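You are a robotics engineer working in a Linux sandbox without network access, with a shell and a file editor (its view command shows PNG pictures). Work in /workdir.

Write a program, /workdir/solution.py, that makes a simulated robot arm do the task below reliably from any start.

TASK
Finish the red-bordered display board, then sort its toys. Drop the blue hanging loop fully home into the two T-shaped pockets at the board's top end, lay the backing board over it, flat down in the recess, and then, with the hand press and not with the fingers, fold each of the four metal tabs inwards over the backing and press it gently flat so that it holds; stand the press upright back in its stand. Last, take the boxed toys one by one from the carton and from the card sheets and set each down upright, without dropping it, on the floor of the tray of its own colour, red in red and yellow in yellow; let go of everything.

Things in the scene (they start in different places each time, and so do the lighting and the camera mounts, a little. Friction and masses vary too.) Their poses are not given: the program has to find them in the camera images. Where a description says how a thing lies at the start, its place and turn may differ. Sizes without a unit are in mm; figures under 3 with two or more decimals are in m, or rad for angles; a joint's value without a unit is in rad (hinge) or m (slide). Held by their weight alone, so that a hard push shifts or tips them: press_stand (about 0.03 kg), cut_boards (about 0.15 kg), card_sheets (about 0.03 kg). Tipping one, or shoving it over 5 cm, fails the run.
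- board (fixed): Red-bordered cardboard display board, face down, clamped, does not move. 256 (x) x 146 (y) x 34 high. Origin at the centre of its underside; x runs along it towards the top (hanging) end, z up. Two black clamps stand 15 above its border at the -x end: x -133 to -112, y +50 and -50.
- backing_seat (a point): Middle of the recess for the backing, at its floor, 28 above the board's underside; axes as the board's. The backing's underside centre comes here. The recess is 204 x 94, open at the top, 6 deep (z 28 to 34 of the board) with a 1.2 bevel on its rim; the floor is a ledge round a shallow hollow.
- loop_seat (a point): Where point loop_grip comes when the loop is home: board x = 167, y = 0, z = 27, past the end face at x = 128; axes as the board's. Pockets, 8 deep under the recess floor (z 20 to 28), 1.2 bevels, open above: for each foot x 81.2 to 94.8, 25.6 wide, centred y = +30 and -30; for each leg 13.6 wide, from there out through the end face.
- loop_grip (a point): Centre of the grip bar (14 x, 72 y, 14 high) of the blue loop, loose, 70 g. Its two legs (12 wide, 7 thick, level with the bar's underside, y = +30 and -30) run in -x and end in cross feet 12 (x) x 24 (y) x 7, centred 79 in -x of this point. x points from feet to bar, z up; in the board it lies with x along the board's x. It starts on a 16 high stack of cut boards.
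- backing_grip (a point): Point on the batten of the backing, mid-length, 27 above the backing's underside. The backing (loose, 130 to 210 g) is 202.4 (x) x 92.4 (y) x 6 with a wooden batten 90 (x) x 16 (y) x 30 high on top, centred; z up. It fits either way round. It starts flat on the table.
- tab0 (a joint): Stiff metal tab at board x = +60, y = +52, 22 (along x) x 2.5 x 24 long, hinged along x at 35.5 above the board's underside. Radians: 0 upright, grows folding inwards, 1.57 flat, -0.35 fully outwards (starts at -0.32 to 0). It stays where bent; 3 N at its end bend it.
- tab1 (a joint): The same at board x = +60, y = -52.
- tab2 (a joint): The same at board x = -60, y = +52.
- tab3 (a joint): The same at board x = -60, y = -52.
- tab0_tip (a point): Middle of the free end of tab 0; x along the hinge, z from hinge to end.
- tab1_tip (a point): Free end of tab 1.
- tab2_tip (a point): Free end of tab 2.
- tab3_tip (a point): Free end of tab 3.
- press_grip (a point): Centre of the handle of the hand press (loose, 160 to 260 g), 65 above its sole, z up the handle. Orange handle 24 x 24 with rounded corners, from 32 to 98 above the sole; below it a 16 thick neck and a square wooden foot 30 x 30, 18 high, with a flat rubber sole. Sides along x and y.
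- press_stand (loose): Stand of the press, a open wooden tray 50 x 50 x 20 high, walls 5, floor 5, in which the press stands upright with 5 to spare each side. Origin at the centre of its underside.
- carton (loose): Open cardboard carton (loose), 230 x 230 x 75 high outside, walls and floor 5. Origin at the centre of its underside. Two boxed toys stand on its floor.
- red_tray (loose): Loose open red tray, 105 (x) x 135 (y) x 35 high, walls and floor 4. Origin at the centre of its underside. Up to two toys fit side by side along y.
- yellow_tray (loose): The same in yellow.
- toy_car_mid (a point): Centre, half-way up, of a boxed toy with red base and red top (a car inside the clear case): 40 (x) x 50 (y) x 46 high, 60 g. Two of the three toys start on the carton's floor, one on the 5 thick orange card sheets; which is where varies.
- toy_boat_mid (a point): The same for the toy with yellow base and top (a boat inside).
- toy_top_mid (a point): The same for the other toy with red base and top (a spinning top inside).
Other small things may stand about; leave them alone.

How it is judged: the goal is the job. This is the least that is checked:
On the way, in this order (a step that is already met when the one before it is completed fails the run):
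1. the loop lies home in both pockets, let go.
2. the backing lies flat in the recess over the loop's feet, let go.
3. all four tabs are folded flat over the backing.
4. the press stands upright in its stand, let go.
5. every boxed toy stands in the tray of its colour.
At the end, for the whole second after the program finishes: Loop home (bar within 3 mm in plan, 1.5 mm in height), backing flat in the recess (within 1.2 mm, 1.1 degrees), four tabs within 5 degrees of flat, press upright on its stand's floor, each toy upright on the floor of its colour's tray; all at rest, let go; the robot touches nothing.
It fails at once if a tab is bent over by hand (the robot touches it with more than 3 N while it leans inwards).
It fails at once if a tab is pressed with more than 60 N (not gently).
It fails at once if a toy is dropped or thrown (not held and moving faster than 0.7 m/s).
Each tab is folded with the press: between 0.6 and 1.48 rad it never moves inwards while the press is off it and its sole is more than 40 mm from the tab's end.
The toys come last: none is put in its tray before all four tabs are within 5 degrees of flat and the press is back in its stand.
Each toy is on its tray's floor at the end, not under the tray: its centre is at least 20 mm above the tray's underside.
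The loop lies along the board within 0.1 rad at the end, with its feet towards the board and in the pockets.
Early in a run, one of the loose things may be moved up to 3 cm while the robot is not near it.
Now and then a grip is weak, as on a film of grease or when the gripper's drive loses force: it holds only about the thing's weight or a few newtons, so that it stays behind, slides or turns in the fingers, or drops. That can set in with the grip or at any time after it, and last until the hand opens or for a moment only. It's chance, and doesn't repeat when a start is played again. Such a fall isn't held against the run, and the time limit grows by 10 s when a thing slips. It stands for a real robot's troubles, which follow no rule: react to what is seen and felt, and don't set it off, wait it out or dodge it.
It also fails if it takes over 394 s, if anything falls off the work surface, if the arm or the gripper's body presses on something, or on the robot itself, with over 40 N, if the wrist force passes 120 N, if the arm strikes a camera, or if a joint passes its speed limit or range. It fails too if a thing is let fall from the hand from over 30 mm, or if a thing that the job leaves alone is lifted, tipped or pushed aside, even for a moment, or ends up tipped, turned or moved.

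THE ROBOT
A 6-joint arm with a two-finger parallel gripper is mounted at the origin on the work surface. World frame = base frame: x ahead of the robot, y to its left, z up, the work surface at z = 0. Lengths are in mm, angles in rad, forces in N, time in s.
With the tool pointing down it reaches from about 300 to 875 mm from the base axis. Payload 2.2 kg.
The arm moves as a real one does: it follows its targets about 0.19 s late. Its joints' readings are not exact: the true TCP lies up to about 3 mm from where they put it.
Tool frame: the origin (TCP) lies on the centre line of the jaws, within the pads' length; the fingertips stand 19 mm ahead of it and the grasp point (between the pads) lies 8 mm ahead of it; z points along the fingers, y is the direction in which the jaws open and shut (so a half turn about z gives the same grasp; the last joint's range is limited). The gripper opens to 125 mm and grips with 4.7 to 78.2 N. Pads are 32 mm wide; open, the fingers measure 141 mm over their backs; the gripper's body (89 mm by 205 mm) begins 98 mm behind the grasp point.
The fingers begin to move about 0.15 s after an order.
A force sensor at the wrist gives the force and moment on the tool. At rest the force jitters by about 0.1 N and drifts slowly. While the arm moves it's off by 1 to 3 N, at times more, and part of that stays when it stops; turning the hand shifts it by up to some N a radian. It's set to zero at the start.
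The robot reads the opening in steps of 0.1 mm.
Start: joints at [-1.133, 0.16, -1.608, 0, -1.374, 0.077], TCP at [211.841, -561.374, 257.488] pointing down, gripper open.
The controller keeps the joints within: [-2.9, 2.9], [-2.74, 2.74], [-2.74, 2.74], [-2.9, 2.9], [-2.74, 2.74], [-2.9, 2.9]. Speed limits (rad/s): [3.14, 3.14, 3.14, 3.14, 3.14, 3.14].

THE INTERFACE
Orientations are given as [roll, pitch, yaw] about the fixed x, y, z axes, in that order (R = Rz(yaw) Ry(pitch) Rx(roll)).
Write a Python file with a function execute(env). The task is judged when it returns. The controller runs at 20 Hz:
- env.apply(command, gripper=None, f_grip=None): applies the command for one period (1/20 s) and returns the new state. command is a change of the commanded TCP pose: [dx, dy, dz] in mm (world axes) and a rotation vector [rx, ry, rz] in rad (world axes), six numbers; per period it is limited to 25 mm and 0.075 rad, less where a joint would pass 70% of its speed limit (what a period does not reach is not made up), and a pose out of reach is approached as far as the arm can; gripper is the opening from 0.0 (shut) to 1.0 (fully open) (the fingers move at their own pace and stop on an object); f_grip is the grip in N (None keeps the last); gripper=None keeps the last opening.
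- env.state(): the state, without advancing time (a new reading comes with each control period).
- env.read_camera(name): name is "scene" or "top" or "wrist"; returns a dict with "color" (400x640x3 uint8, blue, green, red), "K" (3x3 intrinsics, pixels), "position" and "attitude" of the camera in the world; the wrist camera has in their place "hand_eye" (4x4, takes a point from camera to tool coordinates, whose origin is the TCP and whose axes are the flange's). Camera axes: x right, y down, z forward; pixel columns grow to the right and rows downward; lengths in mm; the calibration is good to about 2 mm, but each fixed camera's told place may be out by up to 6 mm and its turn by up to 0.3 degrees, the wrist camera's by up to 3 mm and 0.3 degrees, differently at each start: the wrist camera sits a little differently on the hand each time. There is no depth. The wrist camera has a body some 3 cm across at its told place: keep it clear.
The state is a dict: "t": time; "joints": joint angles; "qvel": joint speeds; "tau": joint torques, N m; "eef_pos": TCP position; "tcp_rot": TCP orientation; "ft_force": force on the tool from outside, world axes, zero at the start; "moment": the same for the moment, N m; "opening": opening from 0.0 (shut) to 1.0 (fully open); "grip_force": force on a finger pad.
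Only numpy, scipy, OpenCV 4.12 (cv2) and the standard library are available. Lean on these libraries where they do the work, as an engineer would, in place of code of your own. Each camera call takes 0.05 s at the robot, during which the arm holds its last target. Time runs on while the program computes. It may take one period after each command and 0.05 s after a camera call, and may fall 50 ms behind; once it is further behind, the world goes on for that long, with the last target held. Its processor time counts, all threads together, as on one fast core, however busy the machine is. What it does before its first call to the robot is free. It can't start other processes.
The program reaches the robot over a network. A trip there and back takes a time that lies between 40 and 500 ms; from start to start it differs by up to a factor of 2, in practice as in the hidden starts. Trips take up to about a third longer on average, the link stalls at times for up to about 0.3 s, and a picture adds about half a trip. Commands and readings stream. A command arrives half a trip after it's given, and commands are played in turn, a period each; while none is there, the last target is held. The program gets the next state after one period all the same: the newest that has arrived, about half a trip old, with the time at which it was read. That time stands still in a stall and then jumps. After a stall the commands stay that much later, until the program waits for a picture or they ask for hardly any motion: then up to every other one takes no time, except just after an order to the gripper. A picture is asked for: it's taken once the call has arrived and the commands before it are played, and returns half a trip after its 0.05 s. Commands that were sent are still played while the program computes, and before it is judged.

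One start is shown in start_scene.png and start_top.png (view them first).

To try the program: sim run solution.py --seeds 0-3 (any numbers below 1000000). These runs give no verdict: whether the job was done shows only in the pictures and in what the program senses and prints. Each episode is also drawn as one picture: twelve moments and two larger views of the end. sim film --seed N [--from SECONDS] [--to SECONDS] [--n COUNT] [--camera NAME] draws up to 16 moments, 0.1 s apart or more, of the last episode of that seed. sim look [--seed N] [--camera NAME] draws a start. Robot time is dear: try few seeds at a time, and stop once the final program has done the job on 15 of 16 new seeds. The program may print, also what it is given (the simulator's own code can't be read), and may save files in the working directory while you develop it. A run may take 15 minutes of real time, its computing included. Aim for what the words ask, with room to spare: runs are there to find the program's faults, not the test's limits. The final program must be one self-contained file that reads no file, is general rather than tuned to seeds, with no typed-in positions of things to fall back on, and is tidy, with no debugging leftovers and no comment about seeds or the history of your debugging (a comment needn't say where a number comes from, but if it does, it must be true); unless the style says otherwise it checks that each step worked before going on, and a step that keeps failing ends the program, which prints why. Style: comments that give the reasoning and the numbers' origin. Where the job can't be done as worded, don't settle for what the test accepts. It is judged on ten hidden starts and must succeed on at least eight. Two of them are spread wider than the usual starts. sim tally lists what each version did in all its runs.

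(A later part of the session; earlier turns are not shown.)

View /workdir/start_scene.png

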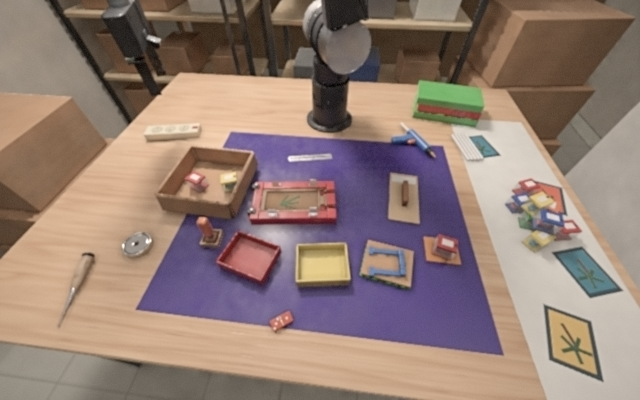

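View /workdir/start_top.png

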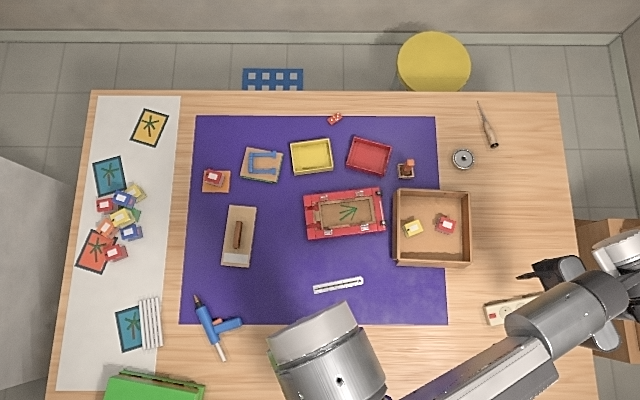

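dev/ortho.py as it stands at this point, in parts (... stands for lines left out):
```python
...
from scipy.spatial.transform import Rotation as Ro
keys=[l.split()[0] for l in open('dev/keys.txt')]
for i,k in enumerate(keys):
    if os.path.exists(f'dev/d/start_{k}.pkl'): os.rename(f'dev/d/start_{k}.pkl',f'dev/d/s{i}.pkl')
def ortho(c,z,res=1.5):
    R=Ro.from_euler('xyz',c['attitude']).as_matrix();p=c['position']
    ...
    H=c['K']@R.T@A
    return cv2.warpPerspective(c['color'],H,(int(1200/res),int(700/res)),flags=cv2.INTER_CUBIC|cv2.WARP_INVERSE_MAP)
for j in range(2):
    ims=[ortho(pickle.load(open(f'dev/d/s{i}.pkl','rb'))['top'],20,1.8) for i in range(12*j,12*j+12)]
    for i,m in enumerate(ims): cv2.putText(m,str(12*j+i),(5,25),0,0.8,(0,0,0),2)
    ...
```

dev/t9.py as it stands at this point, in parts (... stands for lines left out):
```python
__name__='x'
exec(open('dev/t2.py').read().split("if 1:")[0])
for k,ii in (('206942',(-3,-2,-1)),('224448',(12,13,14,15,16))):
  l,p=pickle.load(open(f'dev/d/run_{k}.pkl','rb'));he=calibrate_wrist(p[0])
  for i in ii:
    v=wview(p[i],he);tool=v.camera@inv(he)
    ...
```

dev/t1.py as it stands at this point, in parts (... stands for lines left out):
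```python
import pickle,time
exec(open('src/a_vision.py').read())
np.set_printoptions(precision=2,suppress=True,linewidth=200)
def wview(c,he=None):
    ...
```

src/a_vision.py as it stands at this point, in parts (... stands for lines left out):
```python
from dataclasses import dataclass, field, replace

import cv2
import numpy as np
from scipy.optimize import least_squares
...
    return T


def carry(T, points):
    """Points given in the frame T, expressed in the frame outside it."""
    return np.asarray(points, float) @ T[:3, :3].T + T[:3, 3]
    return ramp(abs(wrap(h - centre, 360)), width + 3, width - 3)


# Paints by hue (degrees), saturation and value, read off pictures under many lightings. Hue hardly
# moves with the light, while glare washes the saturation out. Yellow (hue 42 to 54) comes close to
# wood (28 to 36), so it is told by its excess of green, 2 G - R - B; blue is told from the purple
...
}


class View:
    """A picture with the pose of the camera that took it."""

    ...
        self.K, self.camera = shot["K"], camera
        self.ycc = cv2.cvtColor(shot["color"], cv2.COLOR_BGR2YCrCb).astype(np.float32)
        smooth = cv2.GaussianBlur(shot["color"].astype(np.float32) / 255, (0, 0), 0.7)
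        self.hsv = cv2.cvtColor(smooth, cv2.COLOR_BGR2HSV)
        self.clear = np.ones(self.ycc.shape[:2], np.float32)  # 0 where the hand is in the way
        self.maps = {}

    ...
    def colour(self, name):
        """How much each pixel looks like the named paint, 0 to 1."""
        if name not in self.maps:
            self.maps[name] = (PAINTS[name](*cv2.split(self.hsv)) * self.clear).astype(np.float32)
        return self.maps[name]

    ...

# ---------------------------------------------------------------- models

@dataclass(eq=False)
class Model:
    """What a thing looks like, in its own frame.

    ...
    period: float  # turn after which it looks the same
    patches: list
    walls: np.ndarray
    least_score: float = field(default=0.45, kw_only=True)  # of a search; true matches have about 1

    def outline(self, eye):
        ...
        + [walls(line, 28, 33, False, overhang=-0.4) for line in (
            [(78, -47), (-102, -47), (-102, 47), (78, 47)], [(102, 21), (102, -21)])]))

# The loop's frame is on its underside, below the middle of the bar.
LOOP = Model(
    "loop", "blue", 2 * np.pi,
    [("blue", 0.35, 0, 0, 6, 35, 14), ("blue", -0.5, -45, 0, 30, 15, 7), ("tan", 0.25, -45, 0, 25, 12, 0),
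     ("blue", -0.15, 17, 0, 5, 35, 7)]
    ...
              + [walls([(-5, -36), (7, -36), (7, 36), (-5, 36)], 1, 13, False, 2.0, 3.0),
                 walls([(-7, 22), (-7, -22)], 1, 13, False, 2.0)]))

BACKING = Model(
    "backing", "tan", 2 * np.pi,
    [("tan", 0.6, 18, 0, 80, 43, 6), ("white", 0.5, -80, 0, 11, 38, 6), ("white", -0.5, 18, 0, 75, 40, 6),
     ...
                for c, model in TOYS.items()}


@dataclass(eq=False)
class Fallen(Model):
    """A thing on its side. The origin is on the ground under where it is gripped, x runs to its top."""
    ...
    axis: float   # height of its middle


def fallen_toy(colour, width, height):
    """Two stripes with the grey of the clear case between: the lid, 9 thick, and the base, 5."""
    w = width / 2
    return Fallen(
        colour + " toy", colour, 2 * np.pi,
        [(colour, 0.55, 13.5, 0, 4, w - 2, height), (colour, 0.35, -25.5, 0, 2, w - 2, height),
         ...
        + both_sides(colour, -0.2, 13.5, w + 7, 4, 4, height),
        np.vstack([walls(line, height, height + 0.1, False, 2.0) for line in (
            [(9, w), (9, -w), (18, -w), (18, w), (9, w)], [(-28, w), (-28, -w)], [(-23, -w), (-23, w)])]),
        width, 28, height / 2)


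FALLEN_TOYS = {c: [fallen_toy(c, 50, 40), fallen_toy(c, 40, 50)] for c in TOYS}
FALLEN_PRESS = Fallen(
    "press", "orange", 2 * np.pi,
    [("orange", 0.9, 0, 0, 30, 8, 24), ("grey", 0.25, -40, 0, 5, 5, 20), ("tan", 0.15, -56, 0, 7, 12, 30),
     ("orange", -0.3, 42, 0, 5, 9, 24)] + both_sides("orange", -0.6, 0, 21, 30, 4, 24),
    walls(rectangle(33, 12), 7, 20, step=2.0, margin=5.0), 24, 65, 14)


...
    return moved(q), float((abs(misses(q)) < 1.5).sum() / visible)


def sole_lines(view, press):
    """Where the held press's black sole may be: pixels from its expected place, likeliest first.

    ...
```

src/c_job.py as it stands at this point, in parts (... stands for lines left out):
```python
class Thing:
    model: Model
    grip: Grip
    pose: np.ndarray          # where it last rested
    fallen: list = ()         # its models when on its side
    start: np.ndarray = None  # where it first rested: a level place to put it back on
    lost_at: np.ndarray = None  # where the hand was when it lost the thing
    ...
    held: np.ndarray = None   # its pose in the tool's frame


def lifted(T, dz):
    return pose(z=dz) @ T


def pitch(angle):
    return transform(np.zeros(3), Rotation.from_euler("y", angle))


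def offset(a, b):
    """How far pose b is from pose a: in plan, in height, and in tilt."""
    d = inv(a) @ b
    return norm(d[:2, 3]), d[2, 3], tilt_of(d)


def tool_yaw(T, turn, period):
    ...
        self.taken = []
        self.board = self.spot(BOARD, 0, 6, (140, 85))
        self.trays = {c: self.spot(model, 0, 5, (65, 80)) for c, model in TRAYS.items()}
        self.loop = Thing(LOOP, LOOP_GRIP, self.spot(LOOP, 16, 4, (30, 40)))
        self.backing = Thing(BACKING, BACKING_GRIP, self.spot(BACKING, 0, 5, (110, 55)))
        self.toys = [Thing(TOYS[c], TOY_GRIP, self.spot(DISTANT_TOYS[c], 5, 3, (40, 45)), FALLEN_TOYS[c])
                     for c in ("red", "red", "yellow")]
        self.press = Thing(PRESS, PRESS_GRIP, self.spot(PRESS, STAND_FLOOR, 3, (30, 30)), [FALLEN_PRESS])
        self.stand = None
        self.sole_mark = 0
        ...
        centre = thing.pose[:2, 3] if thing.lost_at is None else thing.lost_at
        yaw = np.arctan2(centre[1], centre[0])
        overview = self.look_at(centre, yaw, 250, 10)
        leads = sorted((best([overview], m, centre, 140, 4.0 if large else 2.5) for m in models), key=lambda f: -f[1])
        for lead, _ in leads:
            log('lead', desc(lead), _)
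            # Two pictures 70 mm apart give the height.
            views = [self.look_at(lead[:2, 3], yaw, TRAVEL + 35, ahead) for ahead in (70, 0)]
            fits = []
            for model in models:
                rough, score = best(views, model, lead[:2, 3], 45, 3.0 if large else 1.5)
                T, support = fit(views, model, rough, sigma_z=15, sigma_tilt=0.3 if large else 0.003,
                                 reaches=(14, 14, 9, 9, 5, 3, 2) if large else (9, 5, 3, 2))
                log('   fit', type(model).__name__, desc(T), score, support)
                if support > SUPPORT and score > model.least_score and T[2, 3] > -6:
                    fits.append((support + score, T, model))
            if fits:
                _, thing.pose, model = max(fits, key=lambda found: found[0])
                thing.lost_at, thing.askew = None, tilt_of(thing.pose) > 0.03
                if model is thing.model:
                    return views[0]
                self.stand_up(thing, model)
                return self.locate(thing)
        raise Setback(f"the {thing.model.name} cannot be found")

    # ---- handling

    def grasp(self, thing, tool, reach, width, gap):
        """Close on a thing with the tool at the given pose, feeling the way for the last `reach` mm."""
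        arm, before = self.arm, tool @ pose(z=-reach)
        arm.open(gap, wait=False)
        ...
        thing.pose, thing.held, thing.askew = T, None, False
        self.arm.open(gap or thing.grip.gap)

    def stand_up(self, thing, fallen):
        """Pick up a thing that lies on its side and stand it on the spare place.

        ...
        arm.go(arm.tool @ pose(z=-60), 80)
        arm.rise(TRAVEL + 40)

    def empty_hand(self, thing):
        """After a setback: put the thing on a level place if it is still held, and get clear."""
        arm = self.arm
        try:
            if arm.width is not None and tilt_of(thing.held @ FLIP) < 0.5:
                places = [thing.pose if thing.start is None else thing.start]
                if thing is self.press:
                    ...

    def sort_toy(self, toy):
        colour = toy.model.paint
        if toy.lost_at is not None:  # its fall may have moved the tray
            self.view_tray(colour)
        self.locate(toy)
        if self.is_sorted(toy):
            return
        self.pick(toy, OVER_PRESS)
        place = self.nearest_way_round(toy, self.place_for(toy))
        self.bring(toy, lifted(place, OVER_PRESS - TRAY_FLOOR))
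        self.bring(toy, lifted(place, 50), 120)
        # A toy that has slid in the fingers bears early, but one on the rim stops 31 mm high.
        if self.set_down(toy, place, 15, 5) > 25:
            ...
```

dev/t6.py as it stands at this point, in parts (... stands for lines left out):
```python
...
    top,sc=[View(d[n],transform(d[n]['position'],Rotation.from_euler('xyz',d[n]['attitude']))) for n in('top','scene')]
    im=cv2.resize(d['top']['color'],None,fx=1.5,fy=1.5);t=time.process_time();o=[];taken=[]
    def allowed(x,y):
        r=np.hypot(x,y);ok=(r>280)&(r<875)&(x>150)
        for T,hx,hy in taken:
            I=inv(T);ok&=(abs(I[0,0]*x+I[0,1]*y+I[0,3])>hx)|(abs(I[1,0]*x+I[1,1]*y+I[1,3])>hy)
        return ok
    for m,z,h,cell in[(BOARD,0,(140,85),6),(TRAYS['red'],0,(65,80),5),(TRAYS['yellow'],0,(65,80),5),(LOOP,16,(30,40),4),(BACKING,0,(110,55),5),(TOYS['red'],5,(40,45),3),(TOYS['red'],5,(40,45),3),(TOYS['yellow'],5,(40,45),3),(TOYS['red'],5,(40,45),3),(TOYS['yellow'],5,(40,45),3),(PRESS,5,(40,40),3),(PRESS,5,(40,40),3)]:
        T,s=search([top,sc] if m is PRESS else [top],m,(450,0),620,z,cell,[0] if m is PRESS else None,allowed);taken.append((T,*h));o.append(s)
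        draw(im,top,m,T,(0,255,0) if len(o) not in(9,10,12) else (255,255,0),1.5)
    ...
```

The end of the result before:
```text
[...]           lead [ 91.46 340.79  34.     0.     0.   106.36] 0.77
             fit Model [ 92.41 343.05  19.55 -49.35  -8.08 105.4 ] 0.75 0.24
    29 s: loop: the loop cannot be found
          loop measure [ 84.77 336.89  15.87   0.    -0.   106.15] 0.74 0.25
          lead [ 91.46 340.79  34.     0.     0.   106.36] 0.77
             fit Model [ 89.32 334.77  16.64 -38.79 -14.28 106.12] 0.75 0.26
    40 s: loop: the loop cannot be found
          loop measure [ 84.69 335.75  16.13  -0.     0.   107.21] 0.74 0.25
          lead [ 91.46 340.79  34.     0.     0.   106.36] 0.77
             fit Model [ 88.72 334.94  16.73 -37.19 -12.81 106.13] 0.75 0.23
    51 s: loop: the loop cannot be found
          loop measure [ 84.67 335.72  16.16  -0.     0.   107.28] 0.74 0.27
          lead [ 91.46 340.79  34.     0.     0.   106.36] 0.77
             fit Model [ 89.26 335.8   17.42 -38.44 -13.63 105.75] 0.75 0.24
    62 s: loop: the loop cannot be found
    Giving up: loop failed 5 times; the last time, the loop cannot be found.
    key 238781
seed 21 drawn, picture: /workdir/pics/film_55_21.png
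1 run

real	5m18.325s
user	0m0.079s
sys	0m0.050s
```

View /workdir/pics/film_57_3.png

```bash
cd /workdir; cat > dev/t11.py <<'E'
__name__='x'
exec(open('dev/t1.py').read())
ims=[]
for i in (21,22,13,15,3):
    d=pickle.load(open(f'dev/d/s{i}.pkl','rb'))
    top,sc=[View(d[n],transform(d[n]['position'],Rotation.from_euler('xyz',d[n]['attitude']))) for n in('top','scene')]
    f=lambda m:cv2.resize(m[120:380,160:340],None,fx=2,fy=2,interpolation=cv2.INTER_CUBIC)
    ims.append(np.vstack([f(d['top']['color']),f(cv2.cvtColor((top.colour('blue')*255).astype(np.uint8),cv2.COLOR_GRAY2BGR))]))
cv2.imwrite('dev/m.png',np.hstack(ims))
np.set_printoptions(precision=1,suppress=True)
for k,a,b in(('206942',40,45),('231401',74,89)):
  l,p=pickle.load(open(f'dev/d/run_{k}.pkl','rb'))
  for c,g,s in l[::6]:
    if a<s['t']<b: print(round(s['t'],2),s['eef_pos'],s['ft_force'],round(s['opening']*125,1),round(s['grip_force'],1))
E
python3 dev/t11.py
```

View /workdir/dev/m.png

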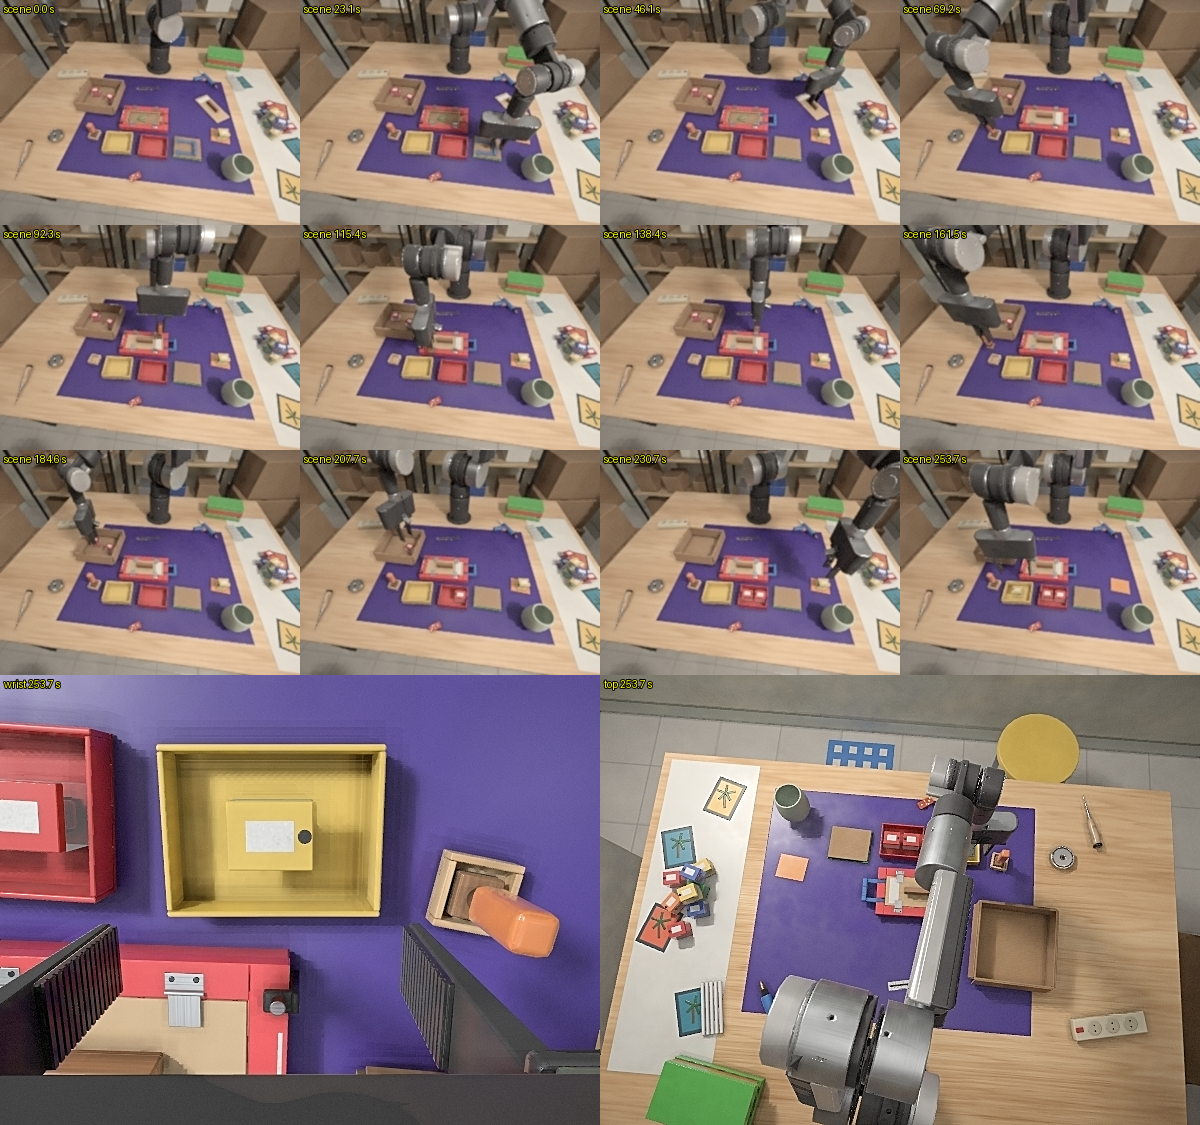

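```text
40.27 [385.7 279.2  35. ] [1.2 4.5 0.3] 38.0 0.0
40.58 [385.7 279.3  35. ] [0.9 4.6 0. ] 38.0 0.0
40.88 [385.8 279.3  34.9] [ 1.   4.9 -0.1] 15.8 60.0
41.17 [385.7 279.3  34.9] [1.3 4.8 0.6] 15.8 60.0
41.48 [385.7 279.3  34.9] [1.2 4.8 1.1] 15.8 60.0
41.77 [385.7 279.3  34.9] [1.2 5.  1. ] 15.8 60.0
42.08 [383.  277.   46.3] [-0.5  2.9 -2.2] 15.8 60.0
42.38 [386.2 279.8  89.8] [ 1.3  4.9 -1. ] 15.8 60.0
42.67 [385.3 279.1 105.5] [ 0.7  4.6 -1.6] 15.8 60.0
42.98 [385.4 279.1 106.4] [ 1.1  4.6 -1.9] 15.8 60.0
43.83 [385.7 279.2 106.9] [ 1.   4.7 -2.1] 15.8 60.0
44.13 [385.7 279.2 106.9] [ 0.9  4.6 -2.1] 15.9 27.2
44.43 [389.4 274.2 108.8] [1.5 5.7 0.5] 0.6 0.0
44.73 [403.2 229.  107.8] [1.5 4.5 0.1] 0.5 0.0
74.56 [ 651.7 -287.4  162.9] [-1.4  0.3 -1.9] 23.5 65.3
74.85 [ 652.  -286.4  164. ] [-1.4 -0.3 -2.1] 23.5 65.3
75.15 [ 646.7 -262.8  164.4] [-1.2  0.  -2.8] 23.5 65.3
75.46 [ 637.2 -216.1  165. ] [ 0.3  0.9 -1.6] 23.5 65.3
75.76 [ 626.3 -163.5  165.5] [ 0.1  0.4 -2. ] 23.5 65.3
76.06 [ 616.9 -119.1  165.8] [ 0.8  0.3 -0.8] 23.5 65.3
76.36 [612.4 -97.9 165.8] [ 0.2  0.3 -2.1] 23.5 65.3
76.66 [611.4 -96.9 164.1] [ 0.1 -0.1 -1.8] 23.5 65.3
76.96 [611.  -96.5 163.2] [ 0.4 -0.3 -2.1] 23.5 65.3
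77.69 [611.  -96.2 162.9] [ 0.1 -0.5 -1.9] 23.5 65.3
77.98 [611.8 -96.3 160.4] [ 0.8 -0.3 -0.7] 23.5 65.3
78.29 [610.3 -96.1 131.3] [-0.3 -1.4 -1.4] 23.5 65.3
78.59 [611.3 -96.3 121.5] [ 0.3 -0.2 -2. ] 23.5 65.3
78.89 [611.1 -96.2 120.9] [-0.2 -0.7 -2.3] 23.5 65.3
79.19 [611.  -96.2 120.7] [-0.1 -0.3 -2. ] 23.5 65.3
79.49 [607.9 -96.  120. ] [ 0.4 -0.6 -1.6] 23.5 65.3
79.79 [604.4 -95.7 120.6] [ 0.7 -0.2 -1.9] 23.5 65.3
80.09 [600.5 -96.3 120.7] [-0.1 -0.4 -1.8] 23.5 65.3
80.39 [598.2 -96.7 121.2] [ 2.6  0.1 -2. ] 23.5 65.3
80.69 [594.5 -96.8 121.4] [ 4.8  0.2 -1.2] 23.5 65.3
80.99 [589.4 -96.9 120.6] [ 5.5 -0.1 -2.4] 23.5 65.3
81.29 [584.8 -97.  120.7] [ 4.6 -0.3 -1.3] 23.5 65.3
81.59 [580.5 -97.1 120.6] [ 3.5 -0.3 -1.2] 23.5 65.3
81.89 [576.5 -97.2 120.5] [ 2.8 -0.3 -1.3] 23.5 65.3
82.18 [572.1 -97.3 120.3] [ 1.7 -0.8  0.1] 23.5 65.3
82.49 [568.6 -97.4 120.4] [ 0.8 -0.  -0.6] 23.5 65.3
82.79 [565.  -97.5 120.4] [ 0.1 -0.4 -1.3] 23.5 65.3
83.09 [562.9 -97.6 120.5] [ 0.2 -0.1 -1.9] 23.5 65.3
83.39 [562.9 -97.6 120.5] [ 0.2 -0.1 -2.1] 23.5 65.3
83.68 [562.9 -97.6 120.6] [ 0.  -0.4 -2.2] 23.5 65.3
83.89 [563.2 -97.6 120.5] [ 0.1 -0.3 -1.6] 23.5 65.3
84.29 [562.8 -97.6 118.8] [-0.9 -0.2  1.3] 23.5 65.3
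84.59 [562.5 -97.6 117.5] [-2.  -0.4  1.8] 23.5 65.3
84.89 [562.6 -97.6 116. ] [-2.7 -0.4  1.9] 23.5 65.3
85.19 [562.9 -97.6 114.5] [-2.4 -0.5  1.2] 23.5 65.3
85.49 [563.1 -97.6 113.1] [-1.7 -0.5  1.3] 23.5 65.3
85.79 [562.9 -97.6 111.6] [-2.  -0.4  0.7] 23.5 65.3
86.09 [563.1 -97.6 110.1] [-1.8 -0.4  1.1] 23.5 65.3
86.39 [563.1 -97.7 109.4] [-2.7 -0.2  5.6] 23.5 65.3
86.69 [563.1 -97.7 107.8] [-3.2 -0.4  5.5] 23.5 65.3
86.99 [563.1 -97.7 106.3] [-2.8 -0.6  5.2] 23.5 65.3
87.29 [563.  -97.7 106. ] [-3.1 -0.5  5.4] 23.5 65.3
87.59 [563.1 -97.7 106. ] [-2.9 -0.5  5.1] 23.5 65.3
87.89 [563.  -97.7 106. ] [-2.9 -0.5  5.1] 23.5 65.3
88.19 [563.  -97.7 106. ] [-3.  -0.4  5.1] 23.5 65.3
88.49 [563.1 -97.7 106. ] [-3.  -0.4  5.2] 23.5 65.3
88.79 [561.2 -97.3 116.2] [ 0.3 -1.  -3.3] 23.5 65.3
```

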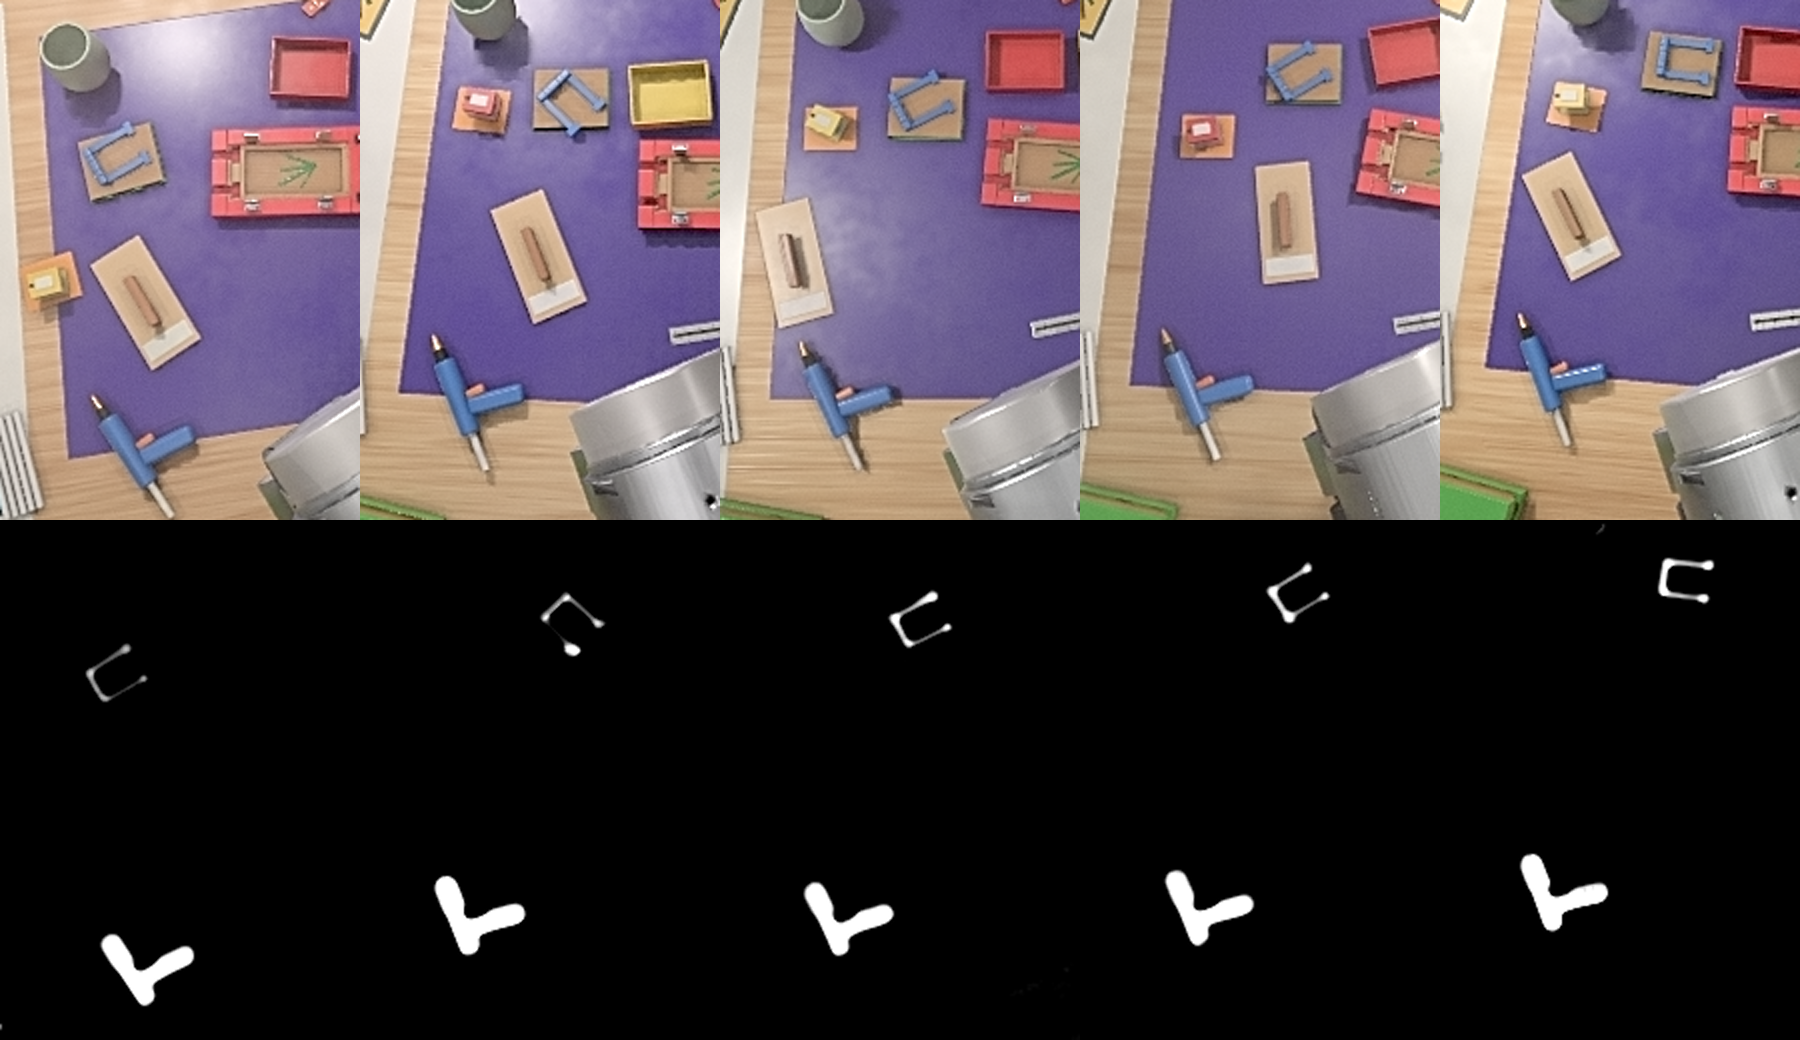

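```bash
cd /workdir; python3 - <<'E'
s=open('src/a_vision.py').read()
a=s.index("# Paints by hue");b=s.index("class View:")
s=s[:a]+'''# Paints by hue h (degrees), saturation s, value v, and r, g, b as shares of the value; the bounds
# were read off pictures under many lightings. Hue hardly moves with the light, while glare washes
# the saturation out. Yellow (hue 42 to 54) comes close to wood (28 to 36), so it is told by its
# excess of green. Blue is told from the purple mat by having more green than red; "bluish" is
# what the top camera leaves of it on something as thin as the loop.
PAINTS = {
    "red": lambda p: hue_near(p.h, 0, 13) * ramp(p.s, 0.16, 0.28) * ramp(p.v, 0.1, 0.2),
    "orange": lambda p: hue_near(p.h, 16.5, 7.5) * ramp(p.s, 0.33, 0.45) * ramp(p.v, 0.2, 0.3),
    "tan": lambda p: hue_near(p.h, 30, 13) * ramp(p.s, 0.08, 0.2) * ramp(p.v, 0.1, 0.2),
    "yellow": lambda p: hue_near(p.h, 50, 20) * ramp(2 * p.g - p.r - p.b, 0.05, 0.14) * ramp(p.v, 0.1, 0.2),
    "blue": lambda p: hue_near(p.h, 212, 32) * ramp(p.g - p.r, 0.0, 0.08) * ramp(p.v, 0.15, 0.3),
    "bluish": lambda p: ramp(p.g - p.r, -0.06, 0.0) * ramp(p.b - p.g, 0.0, 0.06),
    "white": lambda p: ramp(p.s, 0.32, 0.12) * ramp(p.v, 0.4, 0.6),
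    "grey": lambda p: ramp(p.s, 0.35, 0.2) * ramp(p.v, 0.15, 0.3),
    "dark": lambda p: ramp(p.v, 0.5, 0.3),
    "light": lambda p: p.v,
}


'''+s[b:]
s=s.replace("        self.hsv = cv2.cvtColor(smooth, cv2.COLOR_BGR2HSV)\n",'''        h, s, v = cv2.split(cv2.cvtColor(smooth, cv2.COLOR_BGR2HSV))
        b, g, r = cv2.split(smooth / np.maximum(v, 0.01)[..., None])
        self.pixels = SimpleNamespace(h=h, s=s, v=v, r=r, g=g, b=b)
''').replace("PAINTS[name](*cv2.split(self.hsv))","PAINTS[name](self.pixels)").replace("field, replace\n","field, replace\nfrom types import SimpleNamespace\n")
a=s.index("LOOP = Model(");b=s.index("BACKING = Model(")
s=s[:a]+'''def loop_patches(paint):
    return ([(paint, 0.35, 0, 0, 6, 35, 14), (paint, -0.5, -45, 0, 30, 15, 7), (paint, -0.15, 19, 0, 5, 35, 7)]
            + both_sides(paint, 0.45, -42, 30, 34, 5, 7) + both_sides(paint, 0.2, -79, 30, 5, 11, 7)
            + both_sides(paint, -0.25, -35, 47, 30, 4, 7))


LOOP = Model(
    "loop", "blue", 2 * np.pi, loop_patches("blue"),
    np.vstack([walls([(-9, y + 6), (-73, y + 6), (-73, y + 12), (-85, y + 12), (-85, y - 12), (-73, y - 12),
                      (-73, y - 6), (-9, y - 6)], 0.4, 6.6, False, 2.0) for y in (-30, 30)]
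              + [walls([(-5, -36), (7, -36), (7, 36), (-5, 36)], 1, 13, False, 2.0, 3.0),
                 walls([(-7, 22), (-7, -22)], 1, 13, False, 2.0)]))
DISTANT_LOOP = replace(LOOP, patches=loop_patches("bluish") + [("tan", 0.4, -45, 0, 25, 12, 0)])

'''+s[b:]
s=s.replace("# The loop's frame is on its underside, below the middle of the bar.\ndef loop_patches(paint):","\ndef loop_patches(paint):").replace("LOOP = Model(\n    \"loop\"","# The loop's frame is on its underside, below the middle of the bar. It starts on tan cut boards.\nLOOP = Model(\n    \"loop\"")
a=s.index("@dataclass(eq=False)\nclass Fallen");b=s.index("def fallen_toy");s=s[:a]+s[b:]
s=s.replace('''"""Two stripes with the grey''','''"""A toy on its side: two stripes with the grey''').replace("of the clear case between: the lid, 9 thick, and the base, 5.","of the case between; lid 9 thick, base 5.")
s=s.replace("return Fallen(","return Model(").replace("FALLEN_PRESS = Fallen(","FALLEN_PRESS = Model(")
s=s.replace("        width, 28, height / 2)","        body=pose(-28, 0, height / 2) @ pitch(np.pi / 2) @ pose(yaw=0 if width > height else np.pi / 2))")
s=s.replace("margin=5.0), 24, 65, 14)","margin=5.0), body=pose(-65, 0, 14) @ pitch(np.pi / 2))")
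s=s.replace('''    least_score: float''','''    body: np.ndarray = field(default_factory=pose, kw_only=True)  # the thing's frame, if it lies on its side
    least_score: float''')
s=s.replace('''def carry(T''','''def pitch(angle):
    return transform(np.zeros(3), Rotation.from_euler("y", angle))


def lifted(T, dz):
    return pose(z=dz) @ T


def carry(T''')
s=s.replace('''def sole_lines''','''def fit_askew(views, model, rough):
    """Fit a thing that may lean on something, starting from slants to all sides."""
    level = fit(views, model, rough, sigma_z=15)
    if level[1] > 0.8:
        return level
    middle = pose(*model.walls[:, [0, 1, 5]].mean(0))  # of the face that the search has found
    slants = [pose()] + [pose(yaw=a) @ pitch(0.4) @ pose(yaw=-a) for a in np.arange(4) * np.pi / 2]
    fits = [fit(views, model, rough @ middle @ slant @ inv(middle), sigma_z=20, sigma_tilt=0.3, sigma_xy=20,
                reaches=(12, 9, 7, 5, 3, 2)) for slant in slants]
    slanted = max(fits, key=lambda found: found[1])
    return slanted if slanted[1] > level[1] + 0.1 else level  # more freedom always fits a little better


def sole_lines''')
open('src/a_vision.py','w').write(s)

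s=open('src/c_job.py').read()
a=s.index("def lifted");b=s.index("def offset");s=s[:a]+s[b:]
a=s.index("    fallen: list");b=s.index("def offset")
s=s[:a]+'''    spot: Callable              # gives the next likeliest place in the fixed cameras' pictures
    fallen: list = ()           # its models when on its side
    pose: np.ndarray = None     # where it last rested
    start: np.ndarray = None    # where it first rested: a level place to put it back on
    lost_at: np.ndarray = None  # where the hand was when it lost the thing
    askew: bool = False         # it is known not to lie level
    held: np.ndarray = None     # its pose in the tool's frame

    def __post_init__(self):
        self.pose = self.spot()


'''+s[b:]
s=s.replace("    pose: np.ndarray          # where it last rested\n","")
s=s.replace("self.spot(LOOP, 16,","lambda: self.spot(DISTANT_LOOP, 16,").replace("self.spot(BACKING,","lambda: self.spot(BACKING,").replace("self.spot(DISTANT_TOYS[c], 5, 3, (40, 45)), FALLEN_TOYS[c])\n                     for","lambda c=c: self.spot(DISTANT_TOYS[c], 5, 3, (40, 45)),\n                           FALLEN_TOYS[c]) for").replace("self.spot(PRESS,","lambda: self.spot(PRESS,")
a=s.index("            fits = []");b=s.index("    # ---- handling")
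s=s[:a]+'''            fits = []
            for model in models:
                rough, score = best(views, model, lead[:2, 3], 45, 3.0 if large else 1.5)
                if score > model.least_score:
                    T, support = fit_askew(views, model, rough)
                    log('   fit', desc(T), score, support)
                    if support > SUPPORT and T[2, 3] > -6:  # nothing lies below the table
                        fits.append((support + score, T @ model.body))
            if fits:
                thing.pose = max(fits, key=lambda found: found[0])[1]
                thing.lost_at, thing.askew = None, tilt_of(thing.pose) > 0.03
                if large or tilt_of(thing.pose) < 0.15:
                    return views[0]
                self.stand_up(thing)
                return self.locate(thing)
        if thing.start is None:  # never seen from near by: the fixed cameras showed something else
            thing.pose = thing.spot()
        raise Setback(f"the {thing.model.name} cannot be found")

'''+s[b:]
s=s.replace("(best([overview], m, centre, 140, 4.0 if large else 2.5) for m in models), key=lambda f: -f[1])","(best([overview], model, centre, 140, 4.0 if large else 2.5) for model in models),\n                       key=lambda found: -found[1])")
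a=s.index("    def stand_up");b=s.index("    def empty_hand")
s=s[:a]+'''    def stand_up(self, thing):
        """Pick up a toy or the press that leans or lies on its side, and stand it on the spare place.

        The jaws close along the level axis about which it has tipped. Of a quarter turn the hand
        takes 35 degrees on gripping, which keeps its body above the carton, and the rest on setting
        down. At such leans the pads' corners reach 25 mm below the TCP.
        """
        arm, T = self.arm, thing.pose
        if thing is self.press:
            height, half, width, axis = 65, (14, 14), 24, np.cross([0, 0, 1], T[:3, 2])
        else:
            flatter = int(abs(T[2, 1]) < abs(T[2, 0]))
            height, half, width, axis = 28, (20, 25), (40, 50)[flatter], T[:3, flatter]
        towards = np.cross(axis, [0, 0, 1])
        towards *= np.sign(towards @ T[:3, 2]) / norm(towards)
        tipped = np.arctan2(towards @ T[:3, 2], T[2, 2])
        centre = pose(*carry(T, (0, 0, height)), np.arctan2(towards[1], towards[0]))
        ground = T[2, 3] - abs(T[2, :2]) @ half + min(T[2, 2], 0) * thing.grip.top
        turn = tool_yaw(centre, 0, np.pi) - yaw_of(centre)
        tool = lifted(centre, max(ground + 27 - centre[2, 3], 0)) @ pitch(tipped * 35 / 90) @ pose(yaw=turn) @ FLIP
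        thing.pose, thing.askew = centre @ pitch(tipped) @ pose(z=-height), True  # as the pads will square it up
        self.grasp(thing, tool, 60, width, width + 18)
        place = self.board @ SPARE_PLACE @ pose(yaw=np.pi)  # the hand leans away from the batten
        arm.rise(OVER_PRESS + 70, 80)
        self.bring(thing, lifted(place, OVER_PRESS - place[2, 3]), 150)
        self.bring(thing, lifted(place, 20), 80)
        self.set_down(thing, lifted(place, -5), 8, 5)
        self.release(thing, place, width + 18)
        arm.go(arm.tool @ pose(z=-60), 80)
        arm.rise(TRAVEL + 40)

'''+s[b:]
s=s.replace("if arm.width is not None and tilt_of(thing.held @ FLIP) < 0.5:","if arm.width is not None:")
s=s.replace('''        if toy.lost_at is not None:  # its fall may have moved the tray
            self.view_tray(colour)
''','''        if toy.lost_at is not None and norm(toy.lost_at - toy.pose[:2, 3]) > 30:
            # It fell on the way, and may have struck the press or moved the trays.
            if norm(toy.lost_at - self.press.pose[:2, 3]) < 90:
                self.attempt("press", self.press, self.fold_tabs)
            for other, tray in self.trays.items():
                if norm(toy.lost_at - tray[:2, 3]) < 130:
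                    self.view_tray(other)
''')
s=s.replace('''        self.pick(toy, OVER_PRESS)
        place = self.nearest_way_round(toy, self.place_for(toy))
        self.bring(toy, lifted(place, OVER_PRESS - TRAY_FLOOR))
''','''        way = np.linspace(toy.pose[:2, 3], self.place_for(toy)[:2, 3], 50)
        clearance = OVER_PRESS if norm(way - self.press.pose[:2, 3], axis=1).min() < 70 else OVER_CARTON
        self.pick(toy, clearance)
        place = self.nearest_way_round(toy, self.place_for(toy))
        self.bring(toy, lifted(place, clearance - TRAY_FLOOR))
''')
open('src/c_job.py','w').write(s)
s=open('src/a_vision.py').read().replace("from dataclasses","from collections.abc import Callable\nfrom dataclasses");open('src/a_vision.py','w').write(s)
s=open('dev/t6.py').read().replace("(LOOP,16,(30,40),4)","(DISTANT_LOOP,16,(50,60),4),(DISTANT_LOOP,16,(1,1),4)").replace("(TOYS[","(DISTANT_TOYS[").replace("taken[10]","taken[11]").replace("(r>280)&(r<875)&(x>150)","(r>280)&(r<875)").replace("(9,10,12)","(5,10,11,13)");open('dev/t6.py','w').write(s)
E
python3 dev/t6.py
cat > dev/drop.py <<'E'
import random
_init=Arm.step; _pick=Job.pick
DROP={'n':None,'done':{}}
def pick(self,thing,c):
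    _pick(self,thing,c)
    if id(thing) not in DROP['done'] and thing.model.name in WHICH:
        DROP['done'][id(thing)]=1
        random.seed(int(self.board[0,3])+len(DROP['done'])+SALT)
        DROP['n']=random.randint(12,40) if thing is not self.press else random.choice([random.randint(15,45),random.randint(100,600)])
def step(self,*a,**k):
    if DROP['n'] is not None:
        DROP['n']-=1
        if self.width is None: DROP['n']=None
        elif DROP['n']==0: k=dict(gripper=(self.width+14)/125); print('   FORCED DROP',self.position)
        elif DROP['n']==-7: k=dict(gripper=0.0); DROP['n']=None
    _init(self,*a,**k)
Arm.step=step; Job.pick=pick
E
cat > dev/godrop.sh <<'E'
cd /workdir; w=$1; shift; (cat src/a_vision.py src/b_arm.py src/c_job.py; echo "WHICH='$w'.split(',');SALT=${SALT:-0}"; cat dev/drop.py dev/rec.py) > dev/rund.py
for s in "$@"; do sim run dev/rund.py --seeds $s > dev/out_$s.txt 2>&1 & done; wait
E
sh dev/godrop.sh "loop,backing,press,red toy,yellow toy" 21;  cat dev/out_21.txt | grep -v -e spot -e sole -e 'tab look'
```

```text
0 2.0 [1.1  0.87 0.9  1.35 1.13 1.24 1.08 0.96 1.15 0.56 0.56 0.64 0.34] 3.5
1 2.0 [1.07 0.85 0.91 1.34 1.12 1.23 1.08 0.96 1.07 0.57 0.51 0.59 0.32] 3.3
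2 7.0 [1.05 0.78 0.8  1.38 1.13 1.19 1.15 0.96 1.12 0.57 0.5  0.8  0.33] 3.3
3 6.0 [1.08 0.86 0.77 1.36 1.12 1.15 1.15 1.14 0.63 0.57 0.56 0.7  0.34] 3.5
4 5.0 [1.01 0.83 0.82 1.35 1.13 1.16 1.19 1.19 0.92 0.57 0.57 0.47 0.35] 3.6
5 3.0 [1.11 0.84 0.85 1.35 1.09 1.16 1.04 1.01 1.07 0.55 0.48 0.72 0.29] 3.3
6 8.0 [1.08 0.81 0.85 1.38 1.14 1.17 1.09 1.08 0.97 0.56 0.55 0.74 0.31] 3.5
7 6.0 [1.08 0.86 0.83 1.35 1.15 1.2  1.18 0.94 1.14 0.6  0.54 0.8  0.28] 3.4
8 6.0 [1.11 0.87 0.89 1.35 1.1  1.16 1.16 1.08 1.04 0.54 0.54 0.54 0.33] 3.4
9 8.0 [1.17 0.86 0.76 1.37 1.12 1.24 1.11 1.01 1.06 0.51 0.57 0.77 0.34] 3.5
10 9.0 [1.12 0.83 0.92 1.34 1.12 1.16 1.06 0.96 1.06 0.55 0.56 0.65 0.34] 3.5
11 12.0 [1.05 0.88 0.92 1.32 1.09 1.16 1.15 0.82 1.07 0.57 0.55 0.55 0.33] 3.3
12 4.0 [1.04 0.77 0.92 1.36 1.11 1.14 1.2  0.94 1.12 0.56 0.54 0.66 0.34] 3.5
13 4.0 [1.13 0.84 0.82 1.32 1.08 0.89 1.12 1.08 0.83 0.57 0.52 0.78 0.48] 3.7
14 3.0 [1.09 0.84 0.75 1.37 1.14 1.2  1.16 1.16 0.94 0.58 0.52 0.69 0.3 ] 3.5
15 6.0 [1.06 0.85 0.88 1.33 1.12 1.13 1.11 1.   1.2  0.54 0.51 0.4  0.35] 3.5
16 5.0 [1.12 0.86 0.89 1.3  1.1  1.09 1.17 0.89 1.1  0.62 0.55 0.54 0.27] 3.4
17 16.0 [1.16 0.81 0.83 1.38 1.11 1.19 1.14 1.12 0.96 0.56 0.47 0.52 0.3 ] 3.5
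18 2.0 [1.01 0.78 0.88 1.38 1.15 1.17 1.15 0.8  1.07 0.58 0.51 0.69 0.32] 3.5
19 5.0 [1.03 0.79 0.67 1.37 1.1  1.09 1.19 0.9  0.95 0.58 0.58 0.45 0.33] 3.5
20 6.0 [1.03 0.82 0.83 1.37 1.14 1.12 1.18 0.94 1.07 0.57 0.57 0.63 0.32] 3.5
21 5.0 [1.04 0.86 0.74 1.33 1.09 1.12 1.16 1.12 0.88 0.56 0.54 0.78 0.4 ] 3.5
22 5.0 [1.09 0.85 0.74 1.35 1.1  1.17 1.18 0.89 1.17 0.57 0.52 0.73 0.33] 3.6
23 9.0 [1.03 0.88 0.82 1.35 1.14 1.22 1.13 0.86 1.11 0.55 0.52 0.84 0.29] 3.5
seed 21: ran (355.25 s, 15.53 s of it while the program computed)
  peaks (forces smoothed over 0.04 s; joint_speed as a share of its limit): {'wrist_N': 20.95, 'joint_speed': 0.6}
  printed:
          board measure [532.59  49.52  -0.43   0.01   0.02  83.12] 1.02 0.93
    8 s: finding the board: done
          loop measure [592.2  370.29  16.25   0.     0.   113.41] 0.98 0.97
          loop hold [-0.04  0.57  0.29  0.06 -0.21 -0.04] 0.99
       FORCED DROP [551.01 197.53  91.82]
    21 s: loop: the fingers have closed on nothing
          lead [552.71 213.33   2.     0.     0.    81.82] 0.98
             fit [554.94 215.05  24.15  -0.01   0.03  82.97] 0.98 0.96
          board measure [533.    48.93  -0.42   0.01   0.04  83.11] 0.93 0.92
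          loop seated [ 0.85 -0.6   0.11 -0.59  0.18 -0.3 ] 0.86
    32 s: loop: done
          backing measure [357.37 313.74  -0.02  -0.01   0.02  25.12] 1.16 1.0
          backing hold [-0.12  0.03  0.06  0.09 -0.08  0.03] 0.99
       FORCED DROP [450.25 178.8  106.74]
    44 s: backing: the fingers have closed on nothing
          lead [433.39 187.21  34.     0.     0.    66.  ] 0.92
             fit [410.88 194.93  -0.22  -0.01   0.    65.71] 1.16 1.0
          backing hold [-0.6   0.01  0.35  0.    0.04  0.03] 0.98
          backing hold [-0.01  0.02 -0.13 -0.03  0.04 -0.01] 0.98
          board in hand [-0.73 -0.05  0.07  0.01 -0.02 -0.02] 0.99
          backing set down 0.34 [-3.14  0.29 13.79]
          board measure [532.58  49.57  -0.31   0.02   0.03  83.1 ] 0.85 0.88
          backing seated [-0.34 -0.84  0.09 -0.01  0.11  0.02] 1.0
    73 s: backing: done
          press measure [ 566.9  -401.63    4.99    0.     -0.     74.12] 0.86 0.94
          stand measure [ 566.6  -401.79    0.05    0.     -0.     77.55] 0.66 1.0
          tab -60 -1 0.03 [-3.72  1.12  9.99]
          tab 60 -1 0.13 [-3.63  0.3   9.98]
       FORCED DROP [458.73 119.   119.69]
    114 s: tabs: the fingers have closed on nothing
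          lead [467.25 120.77   2.     0.     0.   176.6 ] 0.87
             fit [485.14 119.65 -19.69   1.76 -14.52  -5.07] 0.77 0.65
             fit [478.13 119.23  48.67  -1.33  41.33 179.21] 0.79 0.63
    134 s: tabs: the fingers closed to 1 mm, not 24
          lead [465.82 112.44   2.     0.     0.   169.81] 0.75
             fit [474.84 120.35  -5.6    1.14   6.6   -3.84] 0.77 0.59
             fit [ 468.28  119.69   27.1     0.      0.   -178.79] 0.8 0.53
    158 s: tabs: the press has moved in the fingers
          press set down 12.24 [-0.47 -0.3   5.11]
          press measure [578.97 140.78  33.65   0.    -0.     2.16] 0.89 0.24
          lead [591.9  154.52   2.     0.     0.    13.58] 1.15
             fit [646.02 166.85  15.24   6.16 -52.29   4.97] 0.8 0.88
             fit [594.31 154.43  33.78   0.    -0.    13.9 ] 1.14 0.9
          press set down 5.06 [-0.15  1.83  5.25]
          press measure [543.26 128.78  33.65   0.01   0.    -2.97] 0.86 0.86
          tab 60 1 -0.17 [ 0.56 -0.27 10.67]
          tab -60 1 -0.27 [ 0.36 -0.11 10.27]
          stand measure [ 565.52 -401.61    0.02    0.      0.     76.61] 0.59 1.0
          press set down -0.11 [0.55 0.98 8.68]
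          press measure [ 566.68 -402.71    5.03    0.     -0.     78.43] 0.87 0.91
          stand measure [ 567.29 -401.98    0.07    0.     -0.     78.37] 0.58 1.0
          board measure [532.5   49.57  -0.55   0.     0.02  83.17] 0.85 0.8
    248 s: tabs: done
          red tray measure [708.99 -12.68   0.28   0.01   0.01 169.23] 0.99 1.0
    250 s: finding the red tray: done
          yellow tray measure [ 636.11 -243.77    0.8     0.01   -0.    177.98] 1.0 1.0
    253 s: finding the yellow tray: done
          red toy measure [ 402.04 -201.04    4.57    0.      0.     21.57] 1.29 1.0
          red toy hold [-0.02  0.8   0.04 -0.11 -0.02  0.83] 0.95
       FORCED DROP [ 591.35 -100.94  125.18]
    267 s: red toy: the fingers have closed on nothing
          red tray measure [708.96 -12.44   0.37   0.01   0.01 169.35] 0.98 1.0
          lead [586.48 -20.44   2.     0.     0.     0.  ] 0.8
             fit [578.77 -12.64  -2.77  -0.    -0.    -6.86] 0.72 0.29
             fit [543.63 -28.38  33.56  -0.     0.    82.53] 0.65 0.25
             fit [573.62 -50.26   3.8   -0.67 -34.68 -96.2 ] 0.67 0.27
          lead [582.73 -28.12   2.     0.     0.   -69.23] 0.7
             fit [578.13 -17.31  -2.62  -0.    -0.    -6.95] 0.73 0.28
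             fit [ 543.17  -46.34    2.76    0.     -0.   -108.46] 0.66 0.18
             fit [610.     1.02  -3.06  38.68  32.87 -87.62] 0.68 0.31
          lead [524.91 -46.37  34.     0.     0.   -92.9 ] 0.7
             fit [489.26  -8.69  -1.18 -18.61  -1.31  82.74] 0.53 0.28
             fit [541.72 -44.76   2.95   0.    -0.   -97.09] 0.67 0.24
             fit [545.41 -45.62   3.85   0.    -0.   -97.37] 0.68 0.26
    289 s: red toy: the red toy cannot be found
          red tray measure [708.88 -12.57   0.29   0.01   0.01 169.35] 0.99 1.0
          lead [586.48 -20.44   2.     0.     0.     0.  ] 0.8
             fit [578.28 -17.    -2.61   0.    -0.    -6.91] 0.73 0.28
             fit [543.61 -28.49  34.04  -0.     0.    83.17] 0.65 0.23
             fit [553.71 -44.7   -1.24 -31.81 -27.33 -81.29] 0.68 0.29
          lead [582.73 -28.12   2.     0.     0.   -69.23] 0.71
             fit [578.59 -13.72  -2.5   -0.    -0.    -6.88] 0.73 0.28
             fit [ 542.25  -45.1     5.71    0.     -0.   -100.29] 0.66 0.27
             fit [581.34  16.34   0.4   -0.14  48.52 -95.25] 0.68 0.31
          lead [524.91 -46.37  34.     0.     0.   -92.9 ] 0.7
             fit [490.   -18.42   2.29 -19.77  13.52  88.15] 0.53 0.32
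             fit [541.57 -44.8    3.88   0.    -0.   -97.14] 0.67 0.24
             fit [545.16 -45.65   4.84   0.    -0.   -97.35] 0.68 0.26
    310 s: red toy: the red toy cannot be found
          red tray measure [708.87 -12.59   0.32   0.01   0.01 169.35] 0.99 1.0
          lead [586.48 -20.44   2.     0.     0.     0.  ] 0.8
             fit [612.68 -12.47  -6.99  -8.01 -46.62  -0.44] 0.72 0.41
             fit [543.61 -28.48  34.08  -0.     0.    83.15] 0.65 0.23
             fit [573.76 -49.93   4.7   -0.35 -34.25 -96.36] 0.67 0.28
          lead [582.73 -28.12   2.     0.     0.   -69.23] 0.71
             fit [578.19 -16.69  -2.69  -0.    -0.    -6.83] 0.73 0.28
             fit [ 541.07  -45.45    0.38    0.     -0.   -101.85] 0.66 0.24
             fit [582.57  15.3    0.14  -1.18  47.33 -98.14] 0.68 0.28
          lead [524.91 -46.37  34.     0.     0.   -92.9 ] 0.69
             fit [489.86  -3.81  -1.25 -18.61   3.32  84.26] 0.53 0.31
             fit [541.61 -44.83   3.81   0.    -0.   -97.1 ] 0.67 0.25
             fit [544.89 -45.69   6.6    0.    -0.   -97.2 ] 0.68 0.26
    331 s: red toy: the red toy cannot be found
          red tray measure [708.89 -12.58   0.3    0.01   0.01 169.33] 0.99 1.0
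          lead [586.48 -20.44   2.     0.     0.     0.  ] 0.8
             fit [578.42 -15.58  -2.63  -0.    -0.    -6.77] 0.72 0.28
             fit [543.6  -28.51  34.31  -0.     0.    82.9 ] 0.65 0.24
             fit [553.92 -44.43  -1.72 -31.31 -26.89 -81.39] 0.67 0.28
          lead [582.73 -28.12   2.     0.     0.   -69.23] 0.71
             fit [578.12 -17.3   -2.8   -0.    -0.    -6.72] 0.73 0.28
             fit [ 552.99  -33.1    21.17   -0.25   20.05 -100.86] 0.66 0.27
             fit [554.25 -43.95  -0.01 -30.47 -26.68 -82.64] 0.68 0.3
          lead [524.91 -46.37  34.     0.     0.   -92.9 ] 0.69
             fit [493.35 -14.38   4.8  -26.47   6.51  85.93] 0.53 0.3
             fit [541.68 -44.68   2.66   0.    -0.   -96.81] 0.67 0.24
             fit [545.18 -45.54   4.56   0.    -0.   -97.1 ] 0.68 0.26
    352 s: red toy: the red toy cannot be found
    Giving up: red toy failed 5 times; the last time, the red toy cannot be found.
    key 238781
seed 21 drawn, picture: /workdir/pics/film_58_21.png
1 run
```

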